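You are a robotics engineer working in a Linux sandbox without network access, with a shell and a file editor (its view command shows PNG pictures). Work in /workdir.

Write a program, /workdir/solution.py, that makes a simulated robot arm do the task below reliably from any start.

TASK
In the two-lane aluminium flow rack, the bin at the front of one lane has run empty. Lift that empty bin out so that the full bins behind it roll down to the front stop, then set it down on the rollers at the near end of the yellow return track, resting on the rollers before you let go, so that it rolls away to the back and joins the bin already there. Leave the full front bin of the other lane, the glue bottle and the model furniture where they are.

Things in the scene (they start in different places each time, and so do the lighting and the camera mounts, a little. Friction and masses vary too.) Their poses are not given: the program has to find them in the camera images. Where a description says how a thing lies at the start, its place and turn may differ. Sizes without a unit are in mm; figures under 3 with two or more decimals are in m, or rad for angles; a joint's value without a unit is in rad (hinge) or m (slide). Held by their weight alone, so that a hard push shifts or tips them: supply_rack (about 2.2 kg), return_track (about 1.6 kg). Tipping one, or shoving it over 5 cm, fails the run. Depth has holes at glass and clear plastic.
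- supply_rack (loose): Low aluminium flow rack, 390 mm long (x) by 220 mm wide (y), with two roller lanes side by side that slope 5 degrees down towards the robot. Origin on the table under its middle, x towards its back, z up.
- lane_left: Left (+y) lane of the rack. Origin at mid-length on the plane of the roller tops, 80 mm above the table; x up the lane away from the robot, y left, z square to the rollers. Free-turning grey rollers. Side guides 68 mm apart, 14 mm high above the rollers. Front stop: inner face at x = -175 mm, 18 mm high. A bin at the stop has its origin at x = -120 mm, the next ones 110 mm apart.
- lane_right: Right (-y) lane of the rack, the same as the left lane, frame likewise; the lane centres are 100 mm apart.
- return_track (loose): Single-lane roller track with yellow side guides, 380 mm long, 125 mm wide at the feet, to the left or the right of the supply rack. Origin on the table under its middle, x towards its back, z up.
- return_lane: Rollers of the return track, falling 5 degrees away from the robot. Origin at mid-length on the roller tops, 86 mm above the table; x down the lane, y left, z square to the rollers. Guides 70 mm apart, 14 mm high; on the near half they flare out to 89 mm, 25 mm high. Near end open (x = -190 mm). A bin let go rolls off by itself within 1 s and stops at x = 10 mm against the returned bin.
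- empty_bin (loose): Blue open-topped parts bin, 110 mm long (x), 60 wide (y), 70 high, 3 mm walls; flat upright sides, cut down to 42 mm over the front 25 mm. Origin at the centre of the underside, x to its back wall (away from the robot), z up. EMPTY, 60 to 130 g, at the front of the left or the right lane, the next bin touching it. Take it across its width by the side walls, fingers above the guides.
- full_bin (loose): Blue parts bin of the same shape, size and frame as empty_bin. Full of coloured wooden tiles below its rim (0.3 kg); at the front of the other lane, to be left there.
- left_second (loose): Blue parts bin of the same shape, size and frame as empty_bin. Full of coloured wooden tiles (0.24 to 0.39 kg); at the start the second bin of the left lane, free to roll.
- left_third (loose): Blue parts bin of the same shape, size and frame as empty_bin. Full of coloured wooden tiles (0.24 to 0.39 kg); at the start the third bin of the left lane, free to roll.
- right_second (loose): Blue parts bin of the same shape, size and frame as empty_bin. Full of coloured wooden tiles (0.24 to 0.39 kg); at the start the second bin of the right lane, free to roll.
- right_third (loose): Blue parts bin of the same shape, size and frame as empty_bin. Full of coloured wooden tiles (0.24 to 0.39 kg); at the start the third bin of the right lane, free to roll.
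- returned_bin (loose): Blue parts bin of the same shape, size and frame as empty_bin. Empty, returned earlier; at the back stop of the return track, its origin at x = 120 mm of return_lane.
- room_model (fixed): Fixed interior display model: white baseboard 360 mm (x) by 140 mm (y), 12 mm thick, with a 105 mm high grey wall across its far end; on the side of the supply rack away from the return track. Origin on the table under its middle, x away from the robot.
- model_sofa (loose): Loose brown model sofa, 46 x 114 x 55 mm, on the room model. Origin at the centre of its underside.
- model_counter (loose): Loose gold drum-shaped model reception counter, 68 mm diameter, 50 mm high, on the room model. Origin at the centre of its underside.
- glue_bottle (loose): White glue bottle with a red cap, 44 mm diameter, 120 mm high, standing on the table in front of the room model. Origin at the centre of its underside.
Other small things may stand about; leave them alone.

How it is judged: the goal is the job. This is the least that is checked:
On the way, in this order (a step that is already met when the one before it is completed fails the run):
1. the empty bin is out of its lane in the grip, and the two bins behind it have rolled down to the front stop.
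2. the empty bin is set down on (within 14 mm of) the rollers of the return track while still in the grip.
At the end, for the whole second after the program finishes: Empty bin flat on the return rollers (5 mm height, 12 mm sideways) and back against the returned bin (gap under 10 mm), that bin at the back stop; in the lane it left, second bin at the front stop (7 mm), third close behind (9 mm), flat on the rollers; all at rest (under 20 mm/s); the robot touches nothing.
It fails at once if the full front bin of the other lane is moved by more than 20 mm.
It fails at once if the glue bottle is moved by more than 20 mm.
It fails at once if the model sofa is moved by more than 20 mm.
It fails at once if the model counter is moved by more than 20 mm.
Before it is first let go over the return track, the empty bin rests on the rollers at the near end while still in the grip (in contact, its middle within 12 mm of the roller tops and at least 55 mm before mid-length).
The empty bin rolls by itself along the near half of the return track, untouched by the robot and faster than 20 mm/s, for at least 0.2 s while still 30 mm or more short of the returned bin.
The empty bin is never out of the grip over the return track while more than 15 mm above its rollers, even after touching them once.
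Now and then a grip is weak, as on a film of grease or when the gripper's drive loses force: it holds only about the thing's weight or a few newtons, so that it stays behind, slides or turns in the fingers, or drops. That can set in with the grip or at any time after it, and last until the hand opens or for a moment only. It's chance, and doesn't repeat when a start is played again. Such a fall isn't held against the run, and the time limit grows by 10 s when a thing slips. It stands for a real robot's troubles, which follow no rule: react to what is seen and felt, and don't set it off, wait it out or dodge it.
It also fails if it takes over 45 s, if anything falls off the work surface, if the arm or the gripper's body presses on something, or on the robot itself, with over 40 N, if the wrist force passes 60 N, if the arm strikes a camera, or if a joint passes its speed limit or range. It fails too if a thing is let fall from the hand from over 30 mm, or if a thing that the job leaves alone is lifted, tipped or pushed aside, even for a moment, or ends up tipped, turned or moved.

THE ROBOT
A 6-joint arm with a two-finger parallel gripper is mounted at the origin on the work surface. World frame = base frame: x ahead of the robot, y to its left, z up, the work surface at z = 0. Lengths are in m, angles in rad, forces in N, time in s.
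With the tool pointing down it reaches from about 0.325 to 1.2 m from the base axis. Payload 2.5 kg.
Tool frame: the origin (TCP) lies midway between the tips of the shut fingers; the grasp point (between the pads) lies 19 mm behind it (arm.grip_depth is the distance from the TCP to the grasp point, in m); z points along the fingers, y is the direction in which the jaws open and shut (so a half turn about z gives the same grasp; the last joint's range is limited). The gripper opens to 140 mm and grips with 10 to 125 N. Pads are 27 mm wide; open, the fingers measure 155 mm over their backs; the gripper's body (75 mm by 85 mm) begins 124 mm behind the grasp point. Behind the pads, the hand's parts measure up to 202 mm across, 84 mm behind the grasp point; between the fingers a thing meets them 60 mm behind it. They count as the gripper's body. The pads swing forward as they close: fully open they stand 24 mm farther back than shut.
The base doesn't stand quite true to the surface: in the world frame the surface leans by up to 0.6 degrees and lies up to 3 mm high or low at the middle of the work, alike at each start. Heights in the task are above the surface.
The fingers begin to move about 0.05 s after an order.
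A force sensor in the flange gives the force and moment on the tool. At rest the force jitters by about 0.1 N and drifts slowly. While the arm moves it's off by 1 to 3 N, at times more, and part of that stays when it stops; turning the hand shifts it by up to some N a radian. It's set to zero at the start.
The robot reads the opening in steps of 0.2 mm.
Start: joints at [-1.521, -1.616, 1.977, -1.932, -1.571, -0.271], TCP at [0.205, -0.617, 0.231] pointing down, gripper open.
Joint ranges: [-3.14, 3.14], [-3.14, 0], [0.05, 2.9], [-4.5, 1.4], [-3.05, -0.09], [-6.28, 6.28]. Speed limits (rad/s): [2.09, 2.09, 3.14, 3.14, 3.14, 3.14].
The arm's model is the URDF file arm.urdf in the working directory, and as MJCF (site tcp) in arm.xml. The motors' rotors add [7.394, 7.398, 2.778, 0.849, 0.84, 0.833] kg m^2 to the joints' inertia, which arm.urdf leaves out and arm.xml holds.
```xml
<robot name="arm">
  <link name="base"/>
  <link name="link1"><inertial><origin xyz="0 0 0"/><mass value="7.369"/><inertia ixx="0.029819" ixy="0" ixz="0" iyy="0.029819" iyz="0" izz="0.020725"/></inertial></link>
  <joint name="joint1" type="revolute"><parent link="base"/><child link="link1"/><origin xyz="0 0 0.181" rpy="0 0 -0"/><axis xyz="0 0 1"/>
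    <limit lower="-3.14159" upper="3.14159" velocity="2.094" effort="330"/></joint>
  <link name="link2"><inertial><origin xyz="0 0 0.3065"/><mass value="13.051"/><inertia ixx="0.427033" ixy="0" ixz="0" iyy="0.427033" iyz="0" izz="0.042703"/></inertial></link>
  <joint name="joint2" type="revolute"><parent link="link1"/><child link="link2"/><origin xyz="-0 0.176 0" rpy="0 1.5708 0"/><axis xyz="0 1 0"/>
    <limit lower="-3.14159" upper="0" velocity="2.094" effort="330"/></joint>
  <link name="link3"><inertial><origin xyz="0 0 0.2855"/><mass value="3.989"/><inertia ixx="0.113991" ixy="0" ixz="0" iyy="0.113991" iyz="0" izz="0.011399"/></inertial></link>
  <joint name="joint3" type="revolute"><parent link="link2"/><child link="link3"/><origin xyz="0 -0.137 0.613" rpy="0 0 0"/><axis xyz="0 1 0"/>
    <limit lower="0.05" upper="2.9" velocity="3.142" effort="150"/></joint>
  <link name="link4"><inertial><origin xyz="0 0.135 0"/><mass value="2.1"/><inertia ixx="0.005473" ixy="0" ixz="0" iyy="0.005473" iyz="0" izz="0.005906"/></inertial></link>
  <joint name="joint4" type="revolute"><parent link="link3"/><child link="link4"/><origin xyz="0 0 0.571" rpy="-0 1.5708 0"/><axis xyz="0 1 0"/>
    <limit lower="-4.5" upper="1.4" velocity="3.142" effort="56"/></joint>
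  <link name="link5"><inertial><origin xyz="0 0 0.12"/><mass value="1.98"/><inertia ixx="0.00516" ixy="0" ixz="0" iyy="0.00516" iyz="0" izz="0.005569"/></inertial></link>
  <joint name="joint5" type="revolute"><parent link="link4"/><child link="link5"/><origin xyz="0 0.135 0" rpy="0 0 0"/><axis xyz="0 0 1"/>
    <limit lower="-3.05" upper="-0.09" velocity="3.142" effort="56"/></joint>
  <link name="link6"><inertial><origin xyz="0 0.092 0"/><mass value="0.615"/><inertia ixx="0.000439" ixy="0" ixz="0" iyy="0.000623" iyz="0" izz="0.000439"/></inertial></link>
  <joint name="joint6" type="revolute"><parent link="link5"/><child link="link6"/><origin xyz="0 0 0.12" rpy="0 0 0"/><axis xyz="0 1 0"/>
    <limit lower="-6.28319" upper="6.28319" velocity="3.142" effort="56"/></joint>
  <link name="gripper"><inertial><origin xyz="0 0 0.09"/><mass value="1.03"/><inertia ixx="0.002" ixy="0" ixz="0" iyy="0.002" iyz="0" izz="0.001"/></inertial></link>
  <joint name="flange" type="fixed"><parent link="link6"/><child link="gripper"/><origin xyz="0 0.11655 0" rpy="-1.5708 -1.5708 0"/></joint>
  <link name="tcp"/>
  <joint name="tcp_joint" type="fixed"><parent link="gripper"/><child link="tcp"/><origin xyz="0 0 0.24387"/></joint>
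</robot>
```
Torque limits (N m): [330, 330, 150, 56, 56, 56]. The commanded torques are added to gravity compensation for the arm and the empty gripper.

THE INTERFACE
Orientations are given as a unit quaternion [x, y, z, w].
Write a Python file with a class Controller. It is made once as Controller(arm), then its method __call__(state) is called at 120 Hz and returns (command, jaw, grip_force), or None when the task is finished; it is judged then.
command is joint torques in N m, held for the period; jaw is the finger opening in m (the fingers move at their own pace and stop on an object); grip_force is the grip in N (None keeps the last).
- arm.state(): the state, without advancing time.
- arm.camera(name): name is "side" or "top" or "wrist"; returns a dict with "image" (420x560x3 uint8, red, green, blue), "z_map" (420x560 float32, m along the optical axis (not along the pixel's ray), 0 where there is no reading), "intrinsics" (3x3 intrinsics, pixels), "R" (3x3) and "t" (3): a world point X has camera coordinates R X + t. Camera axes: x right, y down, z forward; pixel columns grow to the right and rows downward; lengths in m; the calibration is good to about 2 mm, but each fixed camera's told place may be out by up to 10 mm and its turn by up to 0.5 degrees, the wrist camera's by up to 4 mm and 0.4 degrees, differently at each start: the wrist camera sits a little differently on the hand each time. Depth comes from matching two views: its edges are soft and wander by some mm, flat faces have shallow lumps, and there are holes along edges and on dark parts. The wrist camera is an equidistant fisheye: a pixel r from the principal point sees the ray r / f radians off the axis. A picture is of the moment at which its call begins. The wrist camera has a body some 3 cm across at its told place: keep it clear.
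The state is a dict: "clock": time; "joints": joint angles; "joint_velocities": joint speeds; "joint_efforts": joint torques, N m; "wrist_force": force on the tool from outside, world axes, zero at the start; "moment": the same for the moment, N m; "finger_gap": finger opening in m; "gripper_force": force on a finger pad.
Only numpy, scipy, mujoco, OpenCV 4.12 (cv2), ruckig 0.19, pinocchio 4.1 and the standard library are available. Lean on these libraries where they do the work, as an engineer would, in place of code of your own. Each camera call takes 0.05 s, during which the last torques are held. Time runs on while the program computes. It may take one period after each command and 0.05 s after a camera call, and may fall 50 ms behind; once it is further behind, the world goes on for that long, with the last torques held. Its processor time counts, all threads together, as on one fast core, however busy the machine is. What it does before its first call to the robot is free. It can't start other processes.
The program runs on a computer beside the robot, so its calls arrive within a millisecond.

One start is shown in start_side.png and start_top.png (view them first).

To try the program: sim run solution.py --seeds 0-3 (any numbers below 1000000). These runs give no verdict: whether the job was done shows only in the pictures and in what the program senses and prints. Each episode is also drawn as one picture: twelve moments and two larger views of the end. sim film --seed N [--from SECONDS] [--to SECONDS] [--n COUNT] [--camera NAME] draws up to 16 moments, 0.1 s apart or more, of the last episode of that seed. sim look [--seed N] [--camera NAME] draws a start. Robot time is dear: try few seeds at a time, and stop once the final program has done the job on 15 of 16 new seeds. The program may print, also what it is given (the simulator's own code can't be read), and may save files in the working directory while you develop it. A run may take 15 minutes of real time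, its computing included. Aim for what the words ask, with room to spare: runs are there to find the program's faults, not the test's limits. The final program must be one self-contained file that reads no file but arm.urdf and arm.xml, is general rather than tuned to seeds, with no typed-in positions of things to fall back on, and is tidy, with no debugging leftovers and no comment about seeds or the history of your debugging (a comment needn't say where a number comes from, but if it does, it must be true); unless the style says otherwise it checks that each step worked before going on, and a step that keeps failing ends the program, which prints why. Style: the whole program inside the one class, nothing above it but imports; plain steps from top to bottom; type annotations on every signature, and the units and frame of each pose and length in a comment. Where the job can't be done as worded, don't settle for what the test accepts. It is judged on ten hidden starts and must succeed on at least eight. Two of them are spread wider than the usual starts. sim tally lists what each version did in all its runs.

View /workdir/start_side.png

View /workdir/start_top.png

```bash
cd /workdir; ls -la; cat arm.xml; sim --help; sim run --help; sim look --help; sim film --help; nproc; python -V
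```

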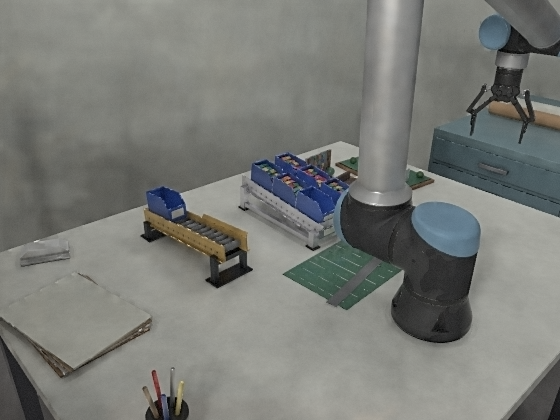

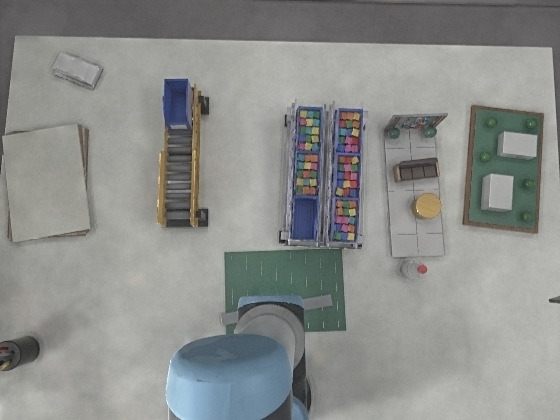

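```text
total 592
drwxr-xr-x  3 agent agent   4096 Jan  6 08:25 .
drwxr-xr-x 23 root  root    4096 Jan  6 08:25 ..
-rw-r--r--  1 agent agent   2862 Jan  1  1970 arm.urdf
-rw-r--r--  1 agent agent   1916 Jan  1  1970 arm.xml
drwxr-xr-x  2 agent agent   4096 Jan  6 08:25 pics
-rw-r--r--  1 agent agent 296155 Jan  1  1970 start_side.png
-rw-r--r--  1 agent agent 286357 Jan  1  1970 start_top.png
<mujoco model="arm">
  <compiler angle="radian" eulerseq="XYZ"/>
  <worldbody>
    <body name="link1" pos="0 0 0.181" euler="0 0 -0">
      <joint name="joint1" axis="0 0 1" range="-3.14159 3.14159" armature="7.39"/>
      <inertial pos="0 0 0" mass="7.369" fullinertia="0.029819 0.029819 0.020725 0 0 0"/>
      <body name="link2" pos="-0 0.176 0" euler="0 1.5708 0">
        <joint name="joint2" axis="0 1 0" range="-3.14159 0" armature="7.4"/>
        <inertial pos="0 0 0.3065" mass="13.051" fullinertia="0.427033 0.427033 0.042703 0 0 0"/>
        <body name="link3" pos="0 -0.137 0.613" euler="0 0 0">
          <joint name="joint3" axis="0 1 0" range="0.05 2.9" armature="2.78"/>
          <inertial pos="0 0 0.2855" mass="3.989" fullinertia="0.113991 0.113991 0.011399 0 0 0"/>
          <body name="link4" pos="0 0 0.571" euler="-0 1.5708 0">
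            <joint name="joint4" axis="0 1 0" range="-4.5 1.4" armature="0.849"/>
            <inertial pos="0 0.135 0" mass="2.1" fullinertia="0.005473 0.005473 0.005906 0 0 0"/>
            <body name="link5" pos="0 0.135 0" euler="0 0 0">
              <joint name="joint5" axis="0 0 1" range="-3.05 -0.09" armature="0.84"/>
              <inertial pos="0 0 0.12" mass="1.98" fullinertia="0.00516 0.00516 0.005569 0 0 0"/>
              <body name="link6" pos="0 0 0.12" euler="0 0 0">
                <joint name="joint6" axis="0 1 0" range="-6.28319 6.28319" armature="0.833"/>
                <inertial pos="0 0.092 0" mass="0.615" fullinertia="0.000439 0.000623 0.000439 0 0 0"/>
                <body name="gripper" pos="0 0.11655 0" euler="-1.5708 -1.5708 0">
                  <inertial pos="0 0 0.090" mass="1.03" diaginertia="0.002 0.002 0.001"/>
                  <site name="tcp" pos="0 0 0.24387"/>
                </body>
              </body>
            </body>
          </body>
        </body>
      </body>
    </body>
  </worldbody>
</mujoco>usage: sim [-h] {run,look,film,tally} ...

positional arguments:
  {run,look,film,tally}

options:
  -h, --help            show this help message and exit
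usage: sim run [-h] [--seeds SEEDS] [--film] program

positional arguments:
  program

options:
  -h, --help     show this help message and exit
  --seeds SEEDS
  --film
usage: sim look [-h] [--seed SEED] [--camera CAMERA]

options:
  -h, --help       show this help message and exit
  --seed SEED
  --camera CAMERA
usage: sim film [-h] [--seed SEED] [--from START] [--to STOP] [--n N]
                [--camera CAMERA]

options:
  -h, --help       show this help message and exit
  --seed SEED
  --from START
  --to STOP
  --n N
  --camera CAMERA
4
Python 3.13.15
```

```bash
cd /workdir; for s in 1 2 3; do sim look --seed $s --camera top; done; sim look --seed 1 --camera wrist; sim look --seed 1; ls pics; sim tally
```

```text
picture: /workdir/pics/look_1.png
picture: /workdir/pics/look_2.png
picture: /workdir/pics/look_3.png
picture: /workdir/pics/look_4.png
picture: /workdir/pics/look_5.png
look_1.png
look_2.png
look_3.png
look_4.png
look_5.png
no runs yet
```

```bash
cd /workdir; python -c "
import cv2,numpy as np
ims=[cv2.imread(f'pics/look_{i}.png') for i in range(1,6)]
print([i.shape for i in ims])
cv2.imwrite('m.png',np.vstack([np.hstack(ims[:2]),np.hstack(ims[2:4])]))
"
```

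View /workdir/m.png

View /workdir/pics/look_5.png

```text
[(420, 560, 3), (420, 560, 3), (420, 560, 3), (420, 560, 3), (420, 560, 3)]
```

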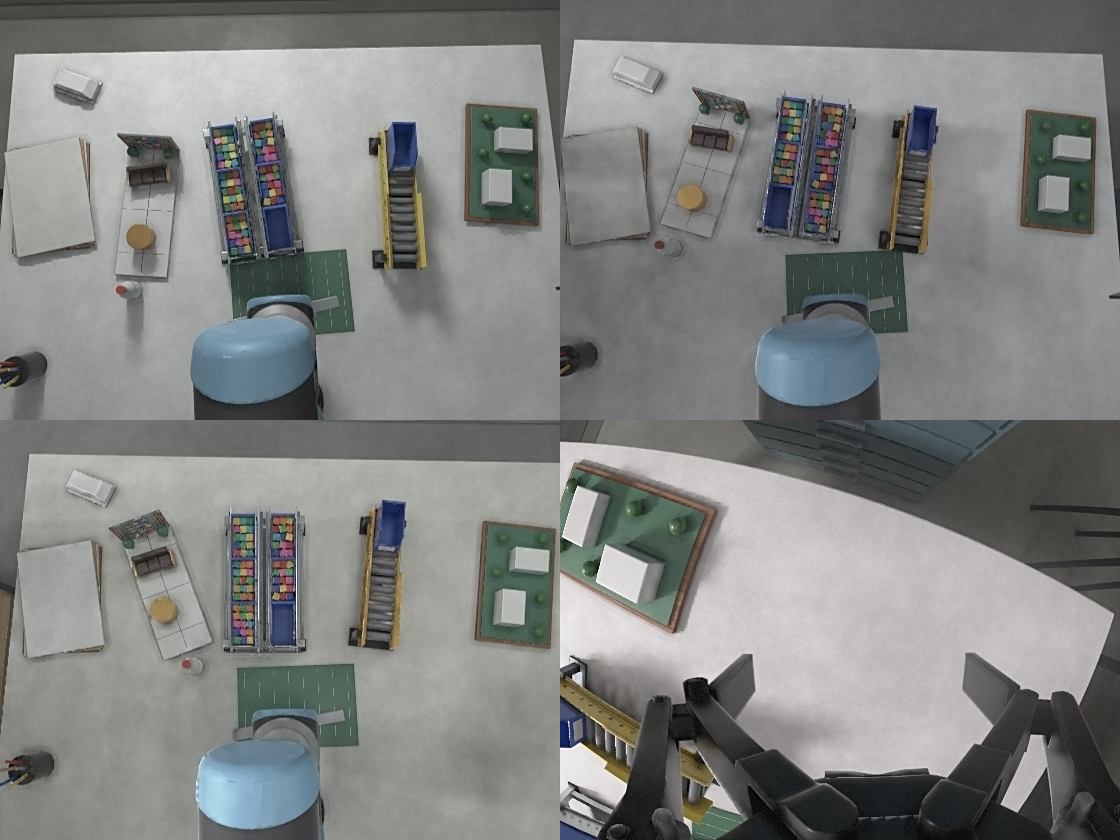

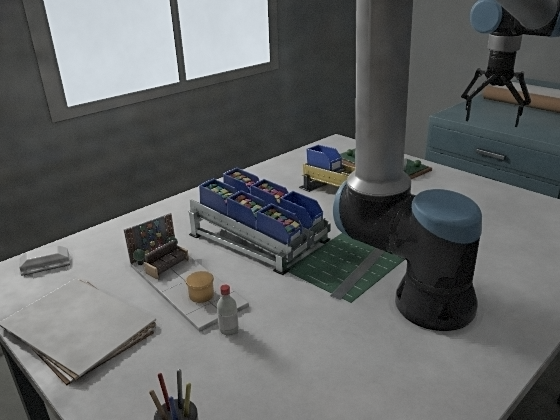

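```bash
cd /workdir; mkdir -p d; cat > probe0.py <<'E'
import numpy as np, pickle, mujoco, time, os
class Controller:
    def __init__(s, arm):
        s.arm=arm
        s.m=mujoco.MjModel.from_xml_path('arm.xml'); s.d=mujoco.MjData(s.m)
        st=arm.state(); print(st, arm.grip_depth, [a for a in dir(arm) if a[0]!='_'])
        s.d.qpos[:]=st['joints']; mujoco.mj_forward(s.m,s.d)
        p=s.d.site_xpos[0].copy(); R=s.d.site_xmat[0].reshape(3,3).copy()
        print(p,R)
        out={n:arm.camera(n) for n in('top','side','wrist')}
        for n,c in out.items():
            print(n,c['intrinsics'],c['R'],-c['R'].T@c['t'], list(c))
        c=out['wrist']; print('cam in tool',R.T@(-c['R'].T@c['t']-p), R.T@c['R'].T)
        k=len(os.listdir('d')); pickle.dump(out,open(f'd/start_{k}.pkl','wb'))
    def __call__(s,state): return None
E
sim run probe0.py --seeds 0-1; ls d
```

```text
seed 0: ran (1.45 s)
  peaks (forces smoothed over 0.04 s; joint_speed as a share of its limit): {'wrist_N': 0.43, 'joint_speed': 0.0}
  printed:
    {'clock': 0.0, 'joints': array([-1.52100424, -1.6159387 ,  1.97831719, -1.93160682, -1.57079909,
           -0.27101685]), 'joint_velocities': array([ 8.52866901e-04, -4.93541959e-04, -1.72523546e-03, -7.12730560e-04,
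           -1.42569350e-03, -5.65524704e-05]), 'joint_efforts': array([-2.10614285e-01, -3.99842101e+01, -4.46830324e+01, -4.31308839e+00,
           -2.05774324e-02,  1.95110206e-02]), 'wrist_force': array([0., 0., 0.]), 'moment': array([-7.75301503e-05, -1.09087398e-03,  6.59881018e-04]), 'gripper_force': 0.0, 'finger_gap': 0.140008} 0.0188 ['MotionError', 'camera', 'grip_depth', 'state']
    [ 0.20492394 -0.61625247  0.23034598] [[ 3.15337755e-01 -9.48979501e-01 -8.46578519e-05]
     [-9.48978290e-01 -3.15337492e-01  1.57209609e-03]
     [-1.51858276e-03 -4.15402788e-04 -9.99998761e-01]]
    top [[460.38768477   0.         278.51478616]
     [  0.         460.38768477 211.29459833]
     [  0.           0.           1.        ]] [[-1.01559682e-02 -9.99948141e-01 -7.56457488e-04]
     [-9.86317928e-01  1.01420085e-02 -1.64542043e-01]
     [ 1.64541182e-01 -9.24976168e-04 -9.86369781e-01]] [0.29089516 0.00389863 1.23374253] ['image', 'z_map', 'intrinsics', 'R', 't']
    side [[517.94697887   0.         288.4359094 ]
     [  0.         517.94697887 213.59087421]
     [  0.           0.           1.        ]] [[-0.68796942 -0.72565799  0.01088847]
     [-0.34607659  0.31484096 -0.88380211]
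     [ 0.63790993 -0.61179707 -0.4677342 ]] [-0.47447429  0.92223316  0.76548347] ['image', 'z_map', 'intrinsics', 'R', 't']
    wrist [[325.1922621    0.         285.85971381]
     [  0.         325.1922621  211.19452477]
     [  0.           0.           1.        ]] [[-0.94904504 -0.31513894 -0.00098511]
     [-0.30866393  0.9289059   0.20459815]
     [-0.06356177  0.19447693 -0.97884556]] [ 0.23676223 -0.67668867  0.45413198] ['image', 'z_map', 'intrinsics', 'R', 't']
    cam in tool [ 0.06705262 -0.01124905 -0.22388343] [[-2.08226779e-04 -9.79155624e-01 -2.03111351e-01]
     [ 9.99999816e-01 -8.81083191e-05 -6.00434116e-04]
     [ 5.70022641e-04 -2.03111439e-01  9.79155462e-01]]
seed 1: ran (1.45 s)
  peaks (forces smoothed over 0.04 s; joint_speed as a share of its limit): {'wrist_N': 0.43, 'joint_speed': 0.0}
  printed:
    {'clock': 0.0, 'joints': array([-1.52099647, -1.61593158,  1.97830636, -1.93161455, -1.5707969 ,
           -0.27099631]), 'joint_velocities': array([-3.22327258e-04,  3.34887963e-04, -1.47458681e-03, -7.61727203e-05,
            1.84450501e-03,  1.42627268e-03]), 'joint_efforts': array([-2.00103668e-01, -4.00477677e+01, -4.46590435e+01, -4.30589042e+00,
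            3.29823281e-02,  4.52591555e-02]), 'wrist_force': array([0., 0., 0.]), 'moment': array([0.01264385, 0.00842875, 0.00476434]), 'gripper_force': 0.0, 'finger_gap': 0.140008} 0.0188 ['MotionError', 'camera', 'grip_depth', 'state']
    [ 0.20492997 -0.61626006  0.23034953] [[ 3.15325632e-01 -9.48983529e-01 -8.19093885e-05]
     [-9.48982336e-01 -3.15325370e-01  1.56077561e-03]
     [-1.50697845e-03 -4.14421992e-04 -9.99998779e-01]]
    top [[460.38768477   0.         278.51478616]
     [  0.         460.38768477 211.29459833]
     [  0.           0.           1.        ]] [[-0.0197312  -0.99976405 -0.00908428]
     [-0.98468904  0.02100609 -0.1730498 ]
     [ 0.1731998   0.00553071 -0.98487118]] [0.26835999 0.01594372 1.25154781] ['image', 'z_map', 'intrinsics', 'R', 't']
    side [[517.94697887   0.         288.4359094 ]
     [  0.         517.94697887 213.59087421]
     [  0.           0.           1.        ]] [[-0.70448269 -0.70934001 -0.02325684]
     [-0.31983249  0.34655428 -0.88182045]
     [ 0.63357029 -0.61378895 -0.47101147]] [-0.47486456  0.93611501  0.78041   ] ['image', 'z_map', 'intrinsics', 'R', 't']
    wrist [[325.1922621    0.         285.85971381]
     [  0.         325.1922621  211.19452477]
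     [  0.           0.           1.        ]] [[-0.94904504 -0.31513894 -0.00098511]
     [-0.30866393  0.9289059   0.20459815]
     [-0.06356177  0.19447693 -0.97884556]] [ 0.23676222 -0.67668874  0.45413054] ['image', 'z_map', 'intrinsics', 'R', 't']
    cam in tool [ 0.06704604 -0.01124633 -0.22387766] [[-1.95457967e-04 -9.79153267e-01 -2.03122727e-01]
     [ 9.99999818e-01 -7.54039012e-05 -5.98780635e-04]
     [ 5.70981768e-04 -2.03122807e-01  9.79153103e-01]]
2 run
start_0.pkl
start_1.pkl
```

```bash
cd /workdir; cat > viz.py <<'E'
import numpy as np,cv2,pickle
def cloud(c,fish):
    K=c['intrinsics']; v,u=np.mgrid[:420,:560]
    x=(u-K[0,2])/K[0,0]; y=(v-K[1,2])/K[1,1]
    if fish:
        r=np.hypot(x,y)+1e-9; k=np.tan(r)/r; x=x*k;y=y*k
    z=c['z_map']; P=np.stack([x*z,y*z,z],-1)
    return (P-c['t'])@c['R']
def hm(c,fish,lo=-.01,hi=.2):
    P=cloud(c,fish); h=np.clip((P[...,2]-lo)/(hi-lo),0,1)
    im=cv2.applyColorMap((h*255).astype(np.uint8),cv2.COLORMAP_TURBO); im[c['z_map']==0]=0
    return im
E
python -c "
from viz import *
o=pickle.load(open('d/start_0.pkl','rb'))
c=o['top']
a=np.hstack([c['image'][60:280,130:460,::-1],hm(c,0)[60:280,130:460]])
a=cv2.resize(a,None,fx=2.5,fy=2.5,interpolation=cv2.INTER_NEAREST)
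c=pickle.load(open('d/start_1.pkl','rb'))['wrist']
b=np.hstack([c['image'][...,::-1],hm(c,1)]); b=cv2.resize(b,(a.shape[1],int(420*a.shape[1]/1120)))
cv2.imwrite('m.png',np.vstack([a,b]))
"; python -c "import matplotlib; print(matplotlib.__version__)"
```

View /workdir/m.png

```text
Traceback (most recent call last):
  File "<string>", line 1, in <module>
    import matplotlib; print(matplotlib.__version__)
    ^^^^^^^^^^^^^^^^^
ModuleNotFoundError: No module named 'matplotlib'
```

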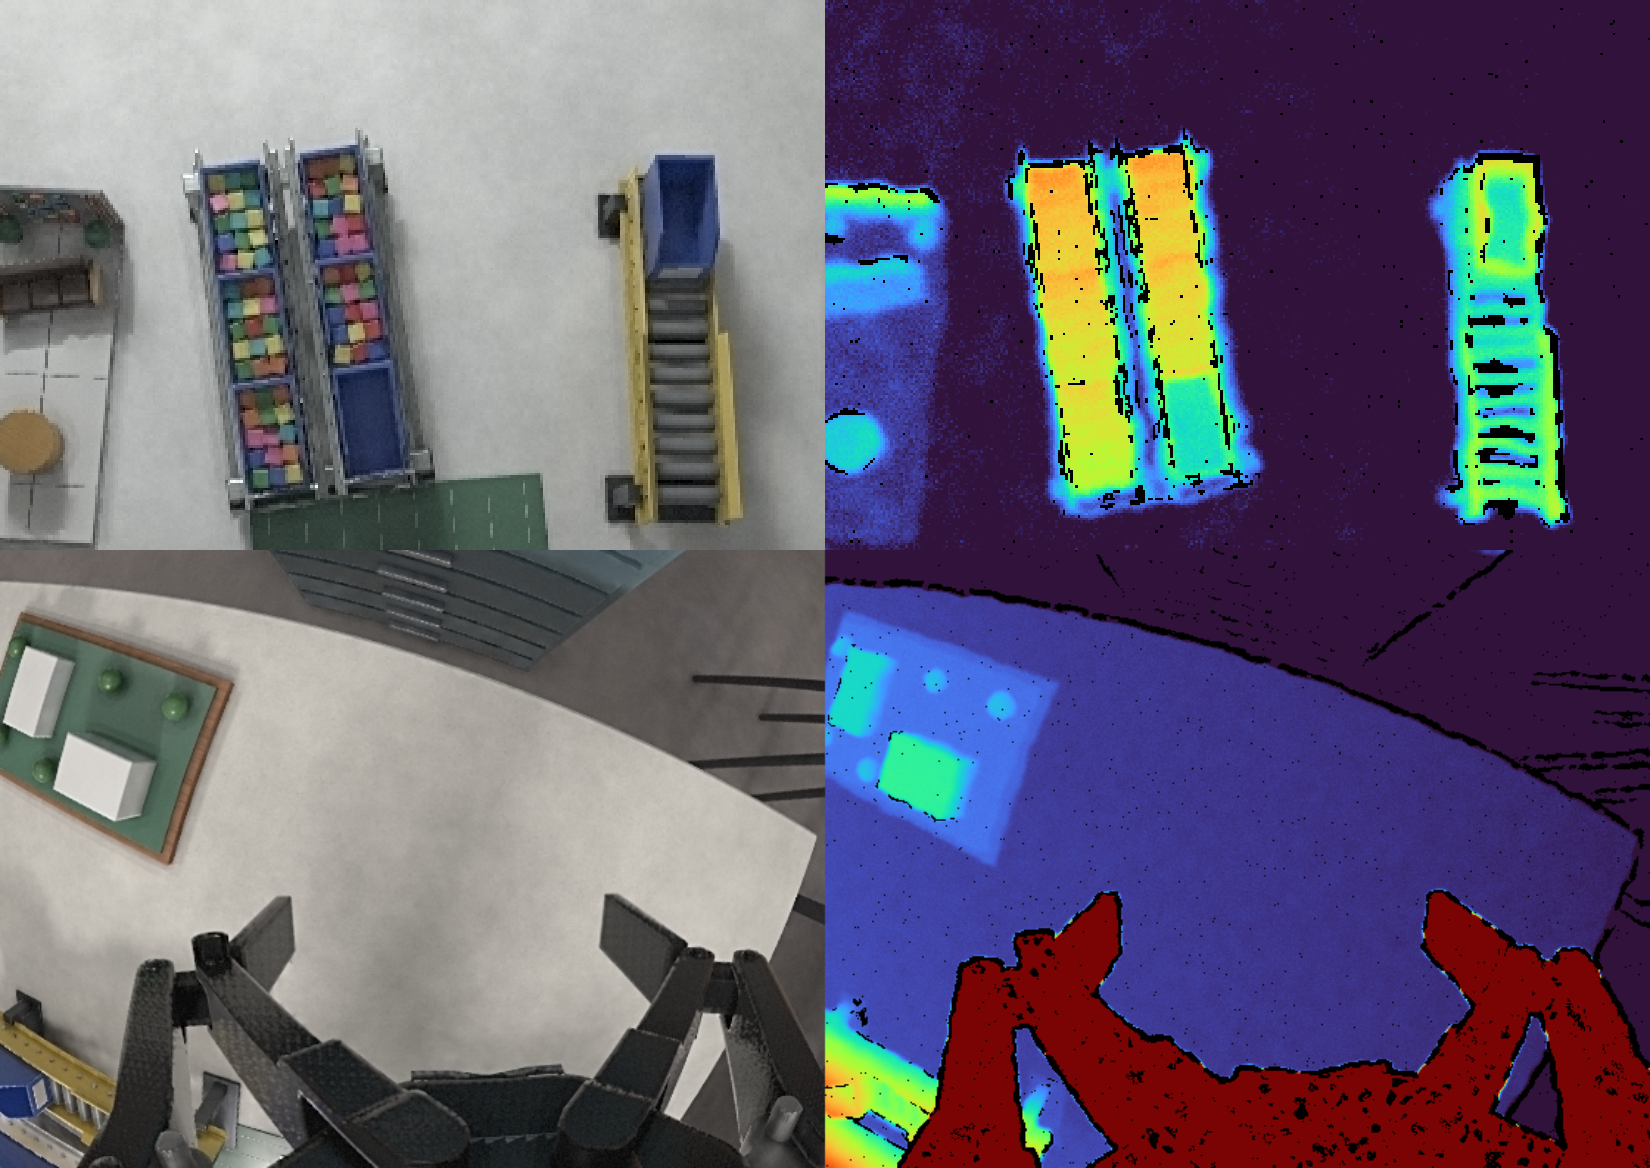

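```bash
cd /workdir; cat > c.py <<'E'
from viz import *
for k in (0,1):
    o=pickle.load(open(f'd/start_{k}.pkl','rb')); c=o['top']; P=cloud(c,0); ok=c['z_map']>0
    hsv=cv2.cvtColor(c['image'],cv2.COLOR_RGB2HSV)
    m=ok&(abs(P[...,2])<.03)&(P[...,0]>.3)&(P[...,0]<1)&(abs(P[...,1])<.5)
    for i in range(4):
        A=np.c_[P[m][:,:2],np.ones(m.sum())]; w=np.linalg.lstsq(A,P[m][:,2],rcond=None)[0]
        h=P[...,2]-P[...,0]*w[0]-P[...,1]*w[1]-w[2]; m&=abs(h)<.012/(i+1)+.002
    print(w,h[m].std())
    blue=(hsv[...,0]>105)&(hsv[...,0]<125)&(hsv[...,1]>110)
    yel=(hsv[...,0]>15)&(hsv[...,0]<32)&(hsv[...,1]>110)
    for nm,mm in(('b',blue),('y',yel)):
        n,l,s,_=cv2.connectedComponentsWithStats((mm&ok&(h>.04)).astype(np.uint8))
        for i in range(1,n):
            if s[i,4]>100: p=P[l==i]; print(nm,s[i,4],p.min(0).round(3),p.max(0).round(3),np.percentile(hsv[l==i],[10,50,90],axis=0).tolist())
E
python c.py
```

```text
[-0.00048835  0.01140941 -0.01278105] 0.002472556321022312
b 848 [ 0.584 -0.344  0.053] [ 0.694 -0.275  0.12 ] [[112.0, 132.0, 60.0], [112.0, 161.0, 76.0], [113.0, 190.0, 113.0]]
b 867 [ 0.378 -0.005  0.05 ] [0.482 0.06  0.121] [[112.0, 128.60000000000002, 67.0], [113.0, 137.0, 78.0], [114.0, 158.0, 85.0]]
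y 292 [ 0.356 -0.261  0.027] [ 0.654 -0.249  0.092] [[24.0, 112.0, 122.0], [24.0, 120.0, 140.0], [24.0, 135.0, 150.0]]
y 315 [ 0.328 -0.345  0.063] [ 0.515 -0.325  0.107] [[24.0, 112.0, 114.0], [24.0, 117.0, 162.0], [25.0, 123.60000000000002, 169.0]]
y 331 [0.397 0.362 0.038] [0.45  0.42  0.062] [[18.0, 113.0, 129.0], [18.0, 119.0, 134.0], [18.0, 122.0, 138.0]]
[0.00099669 0.00503844 0.00087791] 0.0024282247248039583
b 935 [ 0.592 -0.205  0.071] [ 0.705 -0.143  0.134] [[112.0, 131.0, 77.0], [113.0, 153.0, 101.0], [114.0, 180.60000000000002, 115.0]]
b 903 [0.398 0.129 0.066] [0.503 0.188 0.133] [[113.0, 131.0, 87.0], [114.0, 142.0, 102.0], [115.0, 164.0, 115.0]]
y 331 [ 0.331 -0.149  0.041] [ 0.697 -0.123  0.114] [[22.0, 113.0, 79.0], [22.0, 124.0, 153.0], [23.0, 143.0, 178.0]]
y 290 [0.49  0.325 0.056] [0.538 0.376 0.071] [[20.0, 113.0, 172.0], [20.0, 116.0, 177.0], [20.0, 118.0, 182.0]]
```

```bash
cd /workdir; cat > base.py <<'E'
import numpy as np, pickle, mujoco, time, os, cv2
from scipy.spatial.transform import Rotation as Rot
class Controller:
    DT=1/120
    def __init__(s, arm):
        s.arm=arm
        s.m=mujoco.MjModel.from_xml_path('arm.xml'); s.m.opt.gravity[:]=0; s.d=mujoco.MjData(s.m)
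        s.st=arm.state(); s.q=s.st['joints'].copy(); s.qd=np.zeros(6); s.qdd=np.zeros(6); s.I=np.zeros(6)
        s.jaw=.14; s.force=40.; s.job=s.run(); s.log=[]; s.out={}
    def __call__(s,st):
        s.st=st
        try: next(s.job)
        except StopIteration:
            s.out['log']=np.array(s.log); pickle.dump(s.out,open(f'd/p_{s.tag}.pkl','wb')); print(s.tag); return None
        e=s.q-st['joints']; s.I+=e*s.DT
        d=s.d; d.qpos[:]=st['joints']; d.qvel[:]=s.qd
        w=np.array([30,30,30,40,40,40.])
        d.qacc[:]=s.qdd+w*w*e+1.8*w*(s.qd-st['joint_velocities'])+w*w*6*s.I
        mujoco.mj_inverse(s.m,d); tau=d.qfrc_inverse.copy()
        s.log.append(np.r_[st['clock'],s.q,st['joints'],s.qd,tau,st['wrist_force'],st['finger_gap'],st['gripper_force'],s.qdd])
        return tau,s.jaw,s.force
    def fk(s,q):
        s.d.qpos[:]=q; mujoco.mj_kinematics(s.m,s.d); T=np.eye(4); T[:3,3]=s.d.site_xpos[0]; T[:3,:3]=s.d.site_xmat[0].reshape(3,3); return T
    def ik(s,T,q):
        q=q.copy(); J=np.zeros((6,6))
        for i in range(60):
            C=s.fk(q); e=np.r_[T[:3,3]-C[:3,3],Rot.from_matrix(T[:3,:3]@C[:3,:3].T).as_rotvec()]
            if np.abs(e).max()<1e-6: break
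            mujoco.mj_comPos(s.m,s.d); mujoco.mj_jacSite(s.m,s.d,J[:3],J[3:],0)
            dq=np.linalg.solve(J,e); q+=dq*min(1,.3/np.abs(dq).max())
        return q
    def wait(s,t):
        t0=s.st['clock']
        while s.st['clock']<t0+t: yield
    def mj(s,T,dur):
        q0=s.q.copy(); D=s.ik(T,q0)-q0; t0=s.st['clock']
        while True:
            u=min(1,(s.st['clock']-t0)/dur)
            s.q=q0+D*(10*u**3-15*u**4+6*u**5); s.qd=D*30*u*u*(1-u)**2/dur; s.qdd=D*60*u*(1-u)*(1-2*u)/dur**2
            yield
            if u>=1: break
    @staticmethod
    def pose(x,y,z,yaw,pitch=0):
        T=np.eye(4); T[:3,:3]=Rot.from_euler('ZY',[yaw,pitch]).as_matrix(); T[:3,3]=x,y,z; return T
    @staticmethod
    def off(x=0,y=0,z=0):
        T=np.eye(4); T[:3,3]=x,y,z; return T
    def match(s,layers,boxes):
        best=(-1e9,)
        g=(np.arange(121)-60)*.004; X,Y=np.meshgrid(g,g,indexing='ij')
        for yaw in np.radians(np.arange(-40,41,2.)):
            u=X*np.cos(yaw)+Y*np.sin(yaw); v=-X*np.sin(yaw)+Y*np.cos(yaw); sc=0
            for L,bx in zip(layers,boxes):
                k=sum(w*((abs(u-x)<a)&(abs(v-y)<b)) for x,y,a,b,w in bx).astype(np.float32)
                sc=sc+cv2.filter2D(L,-1,k,borderType=cv2.BORDER_CONSTANT)
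            i,j=np.unravel_index(sc.argmax(),sc.shape)
            if sc[i,j]>best[0]: best=(sc[i,j],.1+(i+.5)*.004,-.7+(j+.5)*.004,yaw)
        return best
    def coarse(s,c):
        from viz import cloud
        P=cloud(c,0); ok=c['z_map']>0
        hsv=cv2.cvtColor(c['image'],cv2.COLOR_RGB2HSV)
        m=ok&(abs(P[...,2])<.03)&(P[...,0]>.3)&(P[...,0]<1)&(abs(P[...,1])<.5)
        for i in range(4):
            A=np.c_[P[m][:,:2],np.ones(m.sum())]; w=np.linalg.lstsq(A,P[m][:,2],rcond=None)[0]
            h=P[...,2]-P[...,0]*w[0]-P[...,1]*w[1]-w[2]; m&=abs(h)<.012/(i+1)+.002
        blue=(hsv[...,0]>105)&(hsv[...,0]<125)&(hsv[...,1]>100)
        yel=(hsv[...,0]>17)&(hsv[...,0]<32)&(hsv[...,1]>85)
        def grid(m):
            p=P[m&ok]; return (np.histogram2d(p[:,0],p[:,1],(225,350),((.1,1),(-.7,.7)))[0]>0).astype(np.float32)
        tall=grid((h>.1)&(h<.19))
        r=s.match([tall],[[(0,0,.19,.11,-1),(0,.05,.165,.03,2),(0,-.05,.165,.03,2)]])
        rack=s.pose(r[1],r[2],0,r[3]); L=(P-rack[:3,3])@rack[:3,:3]
        hs=[np.median(h[ok&(abs(L[...,0]+.12)<.03)&(abs(L[...,1]-y)<.015)]) for y in(.05,-.05)]
        outside=(abs(L[...,0])>.2)|(abs(L[...,1])>.11)
        t=s.match([grid(yel&outside&(h>.04)&(h<.15)),grid(blue&outside&(h>.05)&(h<.17))],[[(0,.042,.19,.01,1),(0,-.042,.19,.01,1)],[(.12,0,.055,.03,1)]])
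        print(r,hs,t)
        return rack,(.05 if hs[0]<hs[1] else -.05),s.pose(t[1],t[2],0,t[3])
    def shot(s,n):
        s.out[n]=s.arm.camera('wrist'); s.out[n]['tool']=s.fk(s.st['joints']); yield
    def run(s):
        c=s.arm.camera('top'); s.out['top']=c; s.tag='%d'%(abs(c['t'][0])*1e6)
        t=time.process_time(); rack,y,track=s.coarse(c); print('coarse',time.process_time()-t)
        yield; print(s.st['clock'],s.st['joints']-s.q)
        F=np.diag([1,-1,-1,1.])
        B=rack@s.pose(0,y,.08,0,-np.radians(5))@s.off(-.12); L=track@s.pose(0,0,.086,0,np.radians(5))
        s.out['B']=B; s.out['L']=L
        yield from s.mj(L@s.off(-.12,0,.16)@F,2.); yield from s.wait(.3); yield from s.shot('t1')
        yield from s.mj(L@s.off(-.12,0,.09)@F,.8); yield from s.wait(.3); yield from s.shot('t2')
        yield from s.mj(L@s.off(-.12,0,.16)@F,.8)
        s.jaw=.088
        yield from s.mj(B@s.off(0,0,.16)@F,1.5); yield from s.wait(.3); yield from s.shot('b1')
        yield from s.mj(B@s.off(0,0,.10)@F,.8); yield from s.wait(.3); yield from s.shot('b2')
        s.jaw=.06; yield from s.wait(.6); yield from s.shot('b3')
        s.jaw=.0; yield from s.wait(.8); yield from s.shot('b4')
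E
sim run base.py --seeds 1-2
```

```text
seed 1: stopped at 0.05 s: the program stopped with an error, or used up its computing time (0.05 s)
  peaks (forces smoothed over 0.04 s; joint_speed as a share of its limit): {'wrist_N': 0.01, 'joint_speed': 0.0}
  printed:
    Traceback (most recent call last):
      File "/workdir/base.py", line 12, in __call__
        try: next(s.job)
             ~~~~^^^^^^^
      File "/workdir/base.py", line 83, in run
        t=time.process_time(); rack,y,track=s.coarse(c); print('coarse',time.process_time()-t)
                                            ~~~~~~~~^^^
      File "/workdir/base.py", line 60, in coarse
        from viz import cloud
    ModuleNotFoundError: No module named 'viz'
seed 2: stopped at 0.05 s: the program stopped with an error, or used up its computing time (0.05 s)
  peaks (forces smoothed over 0.04 s; joint_speed as a share of its limit): {'wrist_N': 0.01, 'joint_speed': 0.0}
  printed:
    Traceback (most recent call last):
      File "/workdir/base.py", line 12, in __call__
        try: next(s.job)
             ~~~~^^^^^^^
      File "/workdir/base.py", line 83, in run
        t=time.process_time(); rack,y,track=s.coarse(c); print('coarse',time.process_time()-t)
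                                            ~~~~~~~~^^^
      File "/workdir/base.py", line 60, in coarse
        from viz import cloud
    ModuleNotFoundError: No module named 'viz'
2 run
```

```bash
cd /workdir; python - <<'E'
s=open('base.py').read()
v=open('viz.py').read(); f=v[v.index('def cloud'):v.index('def hm')]
s=s.replace("        from viz import cloud\n","").replace("class Controller",f+"class Controller")
open('base.py','w').write(s)
E
python - <<'E'
import pickle,time,sys
sys.path.insert(0,'/workdir')
from base import *
for k in (0,1):
    c=pickle.load(open(f'/workdir/d/start_{k}.pkl','rb'))['top']; t=time.time()
    Controller.coarse(Controller.__new__(Controller),c); print(time.time()-t)
E
sim run base.py --seeds 1-2
```

```text
(np.float32(1736.0), np.float64(0.534), np.float64(0.09000000000000008), np.float64(0.13962634015954636)) [np.float64(0.1185608644710859), np.float64(0.07092961037904327)] (np.float32(746.0), np.float64(0.518), np.float64(-0.29799999999999993), np.float64(-0.03490658503988659))
0.5312509536743164
(np.float32(1781.0), np.float64(0.558), np.float64(0.08600000000000008), np.float64(-0.13962634015954636)) [np.float64(0.0713441354834149), np.float64(0.11911374422480316)] (np.float32(815.0), np.float64(0.526), np.float64(-0.17799999999999994), np.float64(0.03490658503988659))
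0.5084543228149414
seed 1: ran (10.67 s, 0.4 s of it while the program computed)
  peaks (forces smoothed over 0.04 s; joint_speed as a share of its limit): {'wrist_N': 1.45, 'joint_speed': 0.29}
  printed:
    (np.float32(1736.0), np.float64(0.534), np.float64(0.09000000000000008), np.float64(0.13962634015954636)) [np.float64(0.1185608644710859), np.float64(0.07092961037904327)] (np.float32(746.0), np.float64(0.518), np.float64(-0.29799999999999993), np.float64(-0.03490658503988659))
    coarse 0.51038538
    0.4583 [ 3.26000587e-06  2.01872803e-05 -2.78222897e-05  9.08433342e-06
      3.04198095e-05 -1.10079605e-05]
    32604
seed 2: ran (10.69 s, 0.42 s of it while the program computed)
  peaks (forces smoothed over 0.04 s; joint_speed as a share of its limit): {'wrist_N': 1.55, 'joint_speed': 0.39}
  printed:
    (np.float32(1846.0), np.float64(0.598), np.float64(0.09400000000000008), np.float64(-0.13962634015954636)) [np.float64(0.06987222533994064), np.float64(0.12082675410039556)] (np.float32(748.0), np.float64(0.586), np.float64(-0.19399999999999995), np.float64(-0.13962634015954636))
    coarse 0.5305002860000001
    0.475 [-1.50729034e-05  3.12702662e-05 -2.21074639e-05 -1.62205583e-05
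      4.36906412e-05 -9.69432891e-07]
    2775
seed 1 drawn, picture: /workdir/pics/film_6_1.png
seed 2 drawn, picture: /workdir/pics/film_6_2.png
2 run
```

```bash
cd /workdir; python -c "
from viz import *
o=pickle.load(open('d/p_32604.pkl','rb'))
cv2.imwrite('m.png',np.vstack([np.hstack([o[k]['image'][...,::-1] for k in ('t1','t2','b1')]),np.hstack([hm(o[k],1,.03,.17) for k in ('t1','t2','b1')])]))
cv2.imwrite('m2.png',np.vstack([np.hstack([o[k]['image'][...,::-1] for k in ('b2','b3','b4')]),np.hstack([hm(o[k],1,.03,.27) for k in ('b2','b3','b4')])]))
L=o['log']; np.set_printoptions(precision=2,suppress=True,linewidth=200)
for r in L[::20]: print('%.2f'%r[0],(r[1:7]-r[7:13])*1e3,r[19:25],r[25:28],r[28]*1e3,r[29])
"
```

View /workdir/m.png

View /workdir/m2.png

```text
0.00 [0. 0. 0. 0. 0. 0.] [ 0.2  -0.12  0.43  0.03 -0.12 -0.09] [0. 0. 0.] 140.00799999999998 0.0
0.62 [ 0.01  0.   -0.02  0.   -0.02  0.01] [ 5.73 -1.94  0.9   0.22 -0.05 -0.53] [-0.43 -0.37 -0.24] 140.00799999999998 0.0
0.78 [-0.   -0.01  0.02 -0.01  0.02 -0.  ] [10.45 -5.81  1.02  0.24  0.24 -0.73] [-0.92 -0.3  -0.34] 140.00799999999998 0.0
0.95 [ 0.03  0.   -0.02 -0.01 -0.01 -0.01] [10.15 -6.33  0.41  0.24 -0.   -0.8 ] [-0.49 -0.33 -0.28] 140.00799999999998 0.0
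1.12 [ 0.04 -0.01 -0.01  0.02 -0.02 -0.02] [ 9.92 -5.14  1.07  0.38 -0.04 -0.87] [-0.21 -0.37 -0.43] 140.00799999999998 0.0
1.28 [ 0.01  0.   -0.03 -0.01 -0.   -0.03] [ 5.78 -5.52  0.46  0.17 -0.11 -0.62] [1.29 0.96 0.43] 140.00799999999998 0.0
1.45 [ 0.02  0.02 -0.01  0.01  0.   -0.04] [ 2.75 -0.4   1.15  0.08 -0.14 -0.34] [ 2.86  2.45 -0.74] 140.00799999999998 0.0
1.62 [ 0.03 -0.02  0.05  0.05  0.   -0.01] [-1.24  1.06  0.87  0.13 -0.12 -0.  ] [ 1.49  3.99 -0.87] 140.00799999999998 0.0
1.78 [-0.05  0.01  0.   -0.02 -0.    0.02] [-5.3   4.31  0.08 -0.04 -0.07  0.33] [1.5  3.87 0.16] 140.00799999999998 0.0
1.95 [ 0.    0.02 -0.02  0.01  0.    0.02] [-6.94  5.12  0.11 -0.06 -0.16  0.56] [ 2.73  4.63 -0.66] 140.00799999999998 0.0
2.12 [ 0.   -0.01  0.02 -0.02 -0.02  0.01] [-6.95  3.87 -0.85 -0.22 -0.1   0.62] [ 1.57  4.34 -0.59] 140.00799999999998 0.0
2.28 [-0.04  0.03 -0.02 -0.02  0.01  0.01] [-5.78  2.66 -1.25 -0.35 -0.1   0.43] [1.83 4.66 0.04] 140.00799999999998 0.0
2.45 [-0.01 -0.02  0.    0.   -0.    0.02] [-0.33 -1.18 -0.36  0.01  0.04 -0.05] [ 1.6   4.32 -0.42] 140.00799999999998 0.0
2.62 [-0.01  0.03 -0.02  0.02  0.01  0.02] [-0.23 -0.41  0.31  0.13 -0.   -0.01] [ 1.61  4.22 -0.31] 140.00799999999998 0.0
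2.83 [-0.02  0.12 -0.13  0.36  0.16 -0.2 ] [-1.09  2.48 -0.3   0.15  0.1  -0.26] [ 1.51  4.26 -0.7 ] 140.00799999999998 0.0
3.00 [ 0.01 -0.05  0.01 -0.08 -0.05  0.03] [-1.75  6.25  6.08 -0.87 -0.07 -0.06] [1.14 4.09 1.1 ] 140.00799999999998 0.0
3.17 [ 0.   -0.01 -0.02 -0.08 -0.   -0.  ] [-0.11  2.13  2.21 -0.53  0.12 -0.02] [1.54 4.2  0.56] 140.00799999999998 0.0
3.33 [ 0.01 -0.03  0.02 -0.01  0.02  0.01] [ 1.09 -3.18 -3.26  0.4   0.03  0.07] [ 1.11  4.09 -1.22] 140.00799999999998 0.0
3.50 [ 0.03  0.03  0.    0.01 -0.   -0.02] [ 0.94 -4.52 -4.55  0.57  0.06  0.09] [ 1.88  4.62 -1.61] 140.00799999999998 0.0
3.67 [-0.   -0.01  0.02  0.03 -0.01  0.01] [ 0.92 -0.74  0.12  0.03 -0.17 -0.01] [ 1.89  4.75 -0.12] 140.00799999999998 0.0
3.83 [-0.02 -0.03 -0.04  0.03  0.03 -0.  ] [-0.22 -0.43  0.24 -0.1   0.01 -0.08] [ 1.88  4.66 -0.43] 140.00799999999998 0.0
4.05 [-0.06  0.06 -0.07  0.09 -0.08  0.01] [ 0.29 -2.55 -2.56  0.32  0.11  0.01] [ 1.37  4.76 -0.85] 140.00799999999998 0.0
4.22 [ 0.02 -0.02  0.07 -0.03  0.04  0.01] [-0.05 -4.98 -4.9   0.84 -0.06  0.05] [ 1.28  3.87 -1.83] 140.00799999999998 0.0
4.38 [ 0.01  0.02  0.01 -0.01 -0.01 -0.01] [ 0.38 -1.88 -0.64  0.16 -0.1   0.05] [ 1.68  4.81 -0.7 ] 140.00799999999998 0.0
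4.55 [ 0.   -0.01 -0.01  0.01  0.    0.01] [-0.28  3.11  4.12 -0.57 -0.09 -0.14] [2.5  4.77 0.52] 140.00799999999998 0.0
4.72 [ 0.04  0.01 -0.04  0.02  0.01 -0.01] [-1.2   3.81  3.57 -0.63 -0.06 -0.24] [ 1.71  4.49 -0.07] 140.00799999999998 0.0
4.88 [ 0.03 -0.03  0.06 -0.04 -0.03  0.01] [ 5.13 -4.82  1.08  0.02  0.1   0.32] [ 1.73  3.53 -0.86] 137.6 0.0
5.05 [ 0.02  0.01  0.02 -0.03  0.    0.  ] [ 12.83 -10.76   3.08   0.06   0.39   0.8 ] [ 0.67  2.37 -0.53] 96.836 0.0
5.22 [ 0.02  0.03  0.02 -0.02 -0.02  0.02] [ 14.35 -10.87   3.29   0.02   0.29   0.74] [ 1.57  3.28 -0.36] 88.06400000000001 0.0
5.38 [ 0.03  0.   -0.04  0.04 -0.01  0.  ] [ 9.78 -8.15  2.31  0.21  0.21  0.55] [ 1.43  2.72 -0.83] 88.06400000000001 0.0
5.55 [ 0.05 -0.02  0.03 -0.    0.01  0.01] [ 2.81 -1.41  1.47  0.06  0.    0.22] [2.46 4.05 0.76] 88.06400000000001 0.0
5.72 [ 0.05 -0.03  0.03  0.01  0.01  0.03] [-3.02  3.36 -0.66 -0.05 -0.16 -0.14] [ 0.76  5.18 -0.77] 88.06400000000001 0.0
5.88 [-0.05  0.03  0.03 -0.    0.03 -0.02] [-10.41   7.11  -3.09  -0.29  -0.25  -0.51] [ 0.67  5.74 -0.19] 88.06400000000001 0.0
6.05 [-0.04  0.03  0.01 -0.01 -0.   -0.02] [-10.4    9.59  -3.12  -0.13  -0.33  -0.73] [1.09 5.39 0.62] 88.06400000000001 0.0
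6.22 [-0.04 -0.   -0.02  0.03 -0.02  0.01] [-6.58  4.98 -1.57  0.17 -0.19 -0.33] [0.55 5.29 0.61] 88.06400000000001 0.0
6.38 [-0.06  0.03 -0.04  0.02 -0.03 -0.02] [ 0.26  0.79  0.    0.09 -0.05  0.01] [0.53 4.7  0.17] 88.06400000000001 0.0
6.55 [-0.02  0.02  0.    0.    0.02 -0.02] [-0.15  0.07 -0.94 -0.05  0.1  -0.01] [0.86 4.71 0.11] 88.06400000000001 0.0
6.77 [-0.01  0.05  0.03 -0.01 -0.01  0.01] [ 0.54  5.44  3.55 -0.73  0.06  0.1 ] [0.85 4.41 1.39] 88.06400000000001 0.0
6.93 [ 0.02 -0.08 -0.03  0.03  0.01 -0.01] [ 0.15  5.53  4.47 -0.78  0.02  0.14] [0.47 5.02 1.54] 88.06400000000001 0.0
7.10 [ 0.   -0.04  0.01 -0.02 -0.01  0.02] [ 0.23 -1.11 -0.21 -0.15 -0.03 -0.  ] [0.55 4.94 0.79] 88.06400000000001 0.0
7.27 [-0.    0.04  0.02 -0.02  0.02 -0.  ] [-0.05 -4.92 -3.67  0.69  0.11 -0.03] [ 1.07  4.12 -0.06] 88.06400000000001 0.0
7.43 [-0.    0.01  0.02  0.01  0.    0.02] [-0.04 -3.26 -2.45  0.33  0.12  0.07] [1.01 4.92 0.52] 88.06400000000001 0.0
7.60 [ 0.01 -0.02 -0.04  0.03 -0.01 -0.  ] [ 0.19 -1.14 -0.34 -0.24 -0.03  0.01] [0.67 4.97 0.7 ] 88.06400000000001 0.0
7.77 [-0.03 -0.02 -0.03 -0.01 -0.01 -0.  ] [-0.34  0.13 -0.22 -0.04 -0.06  0.02] [0.72 4.98 0.72] 88.06400000000001 0.0
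7.98 [-0.02 -0.    0.04 -0.01 -0.07 -0.07] [ 0.64  0.78  0.2   0.07 -0.06 -0.05] [1.04 4.28 0.6 ] 71.896 0.0
8.15 [ 0.   -0.01  0.05  0.03 -0.04 -0.06] [0.08 0.08 0.38 0.14 0.01 0.04] [0.9  4.67 0.85] 60.028000000000006 0.0
8.32 [ 0.01 -0.02  0.   -0.01 -0.04 -0.  ] [-0.53 -0.43 -0.34 -0.   -0.11  0.06] [0.66 4.46 0.68] 60.028000000000006 0.0
8.53 [-0.1  -0.2   0.07  0.02 -0.07 -0.07] [-0.66 -2.17 -0.14  0.03  0.    0.06] [0.94 4.56 0.7 ] 60.028000000000006 0.0
8.70 [ 0.03  0.04  0.   -0.    0.01  0.02] [-0.36 -0.04  0.41  0.04 -0.08 -0.06] [0.68 4.84 0.93] 29.240000000000002 0.0
8.87 [ 0.04  0.04 -0.03  0.03  0.02 -0.01] [0.89 0.37 1.03 0.09 0.15 0.01] [0.54 4.69 1.16] 0.0 0.0
9.03 [ 0.    0.   -0.01 -0.    0.02 -0.  ] [ 0.03  0.56 -0.26 -0.09 -0.04  0.03] [1.   4.42 0.81] 0.0 0.0
9.20 [ 0.01  0.    0.    0.01 -0.01  0.01] [ 0.26 -0.97 -0.57 -0.1  -0.01  0.02] [0.77 4.69 0.78] 0.0 0.0
```

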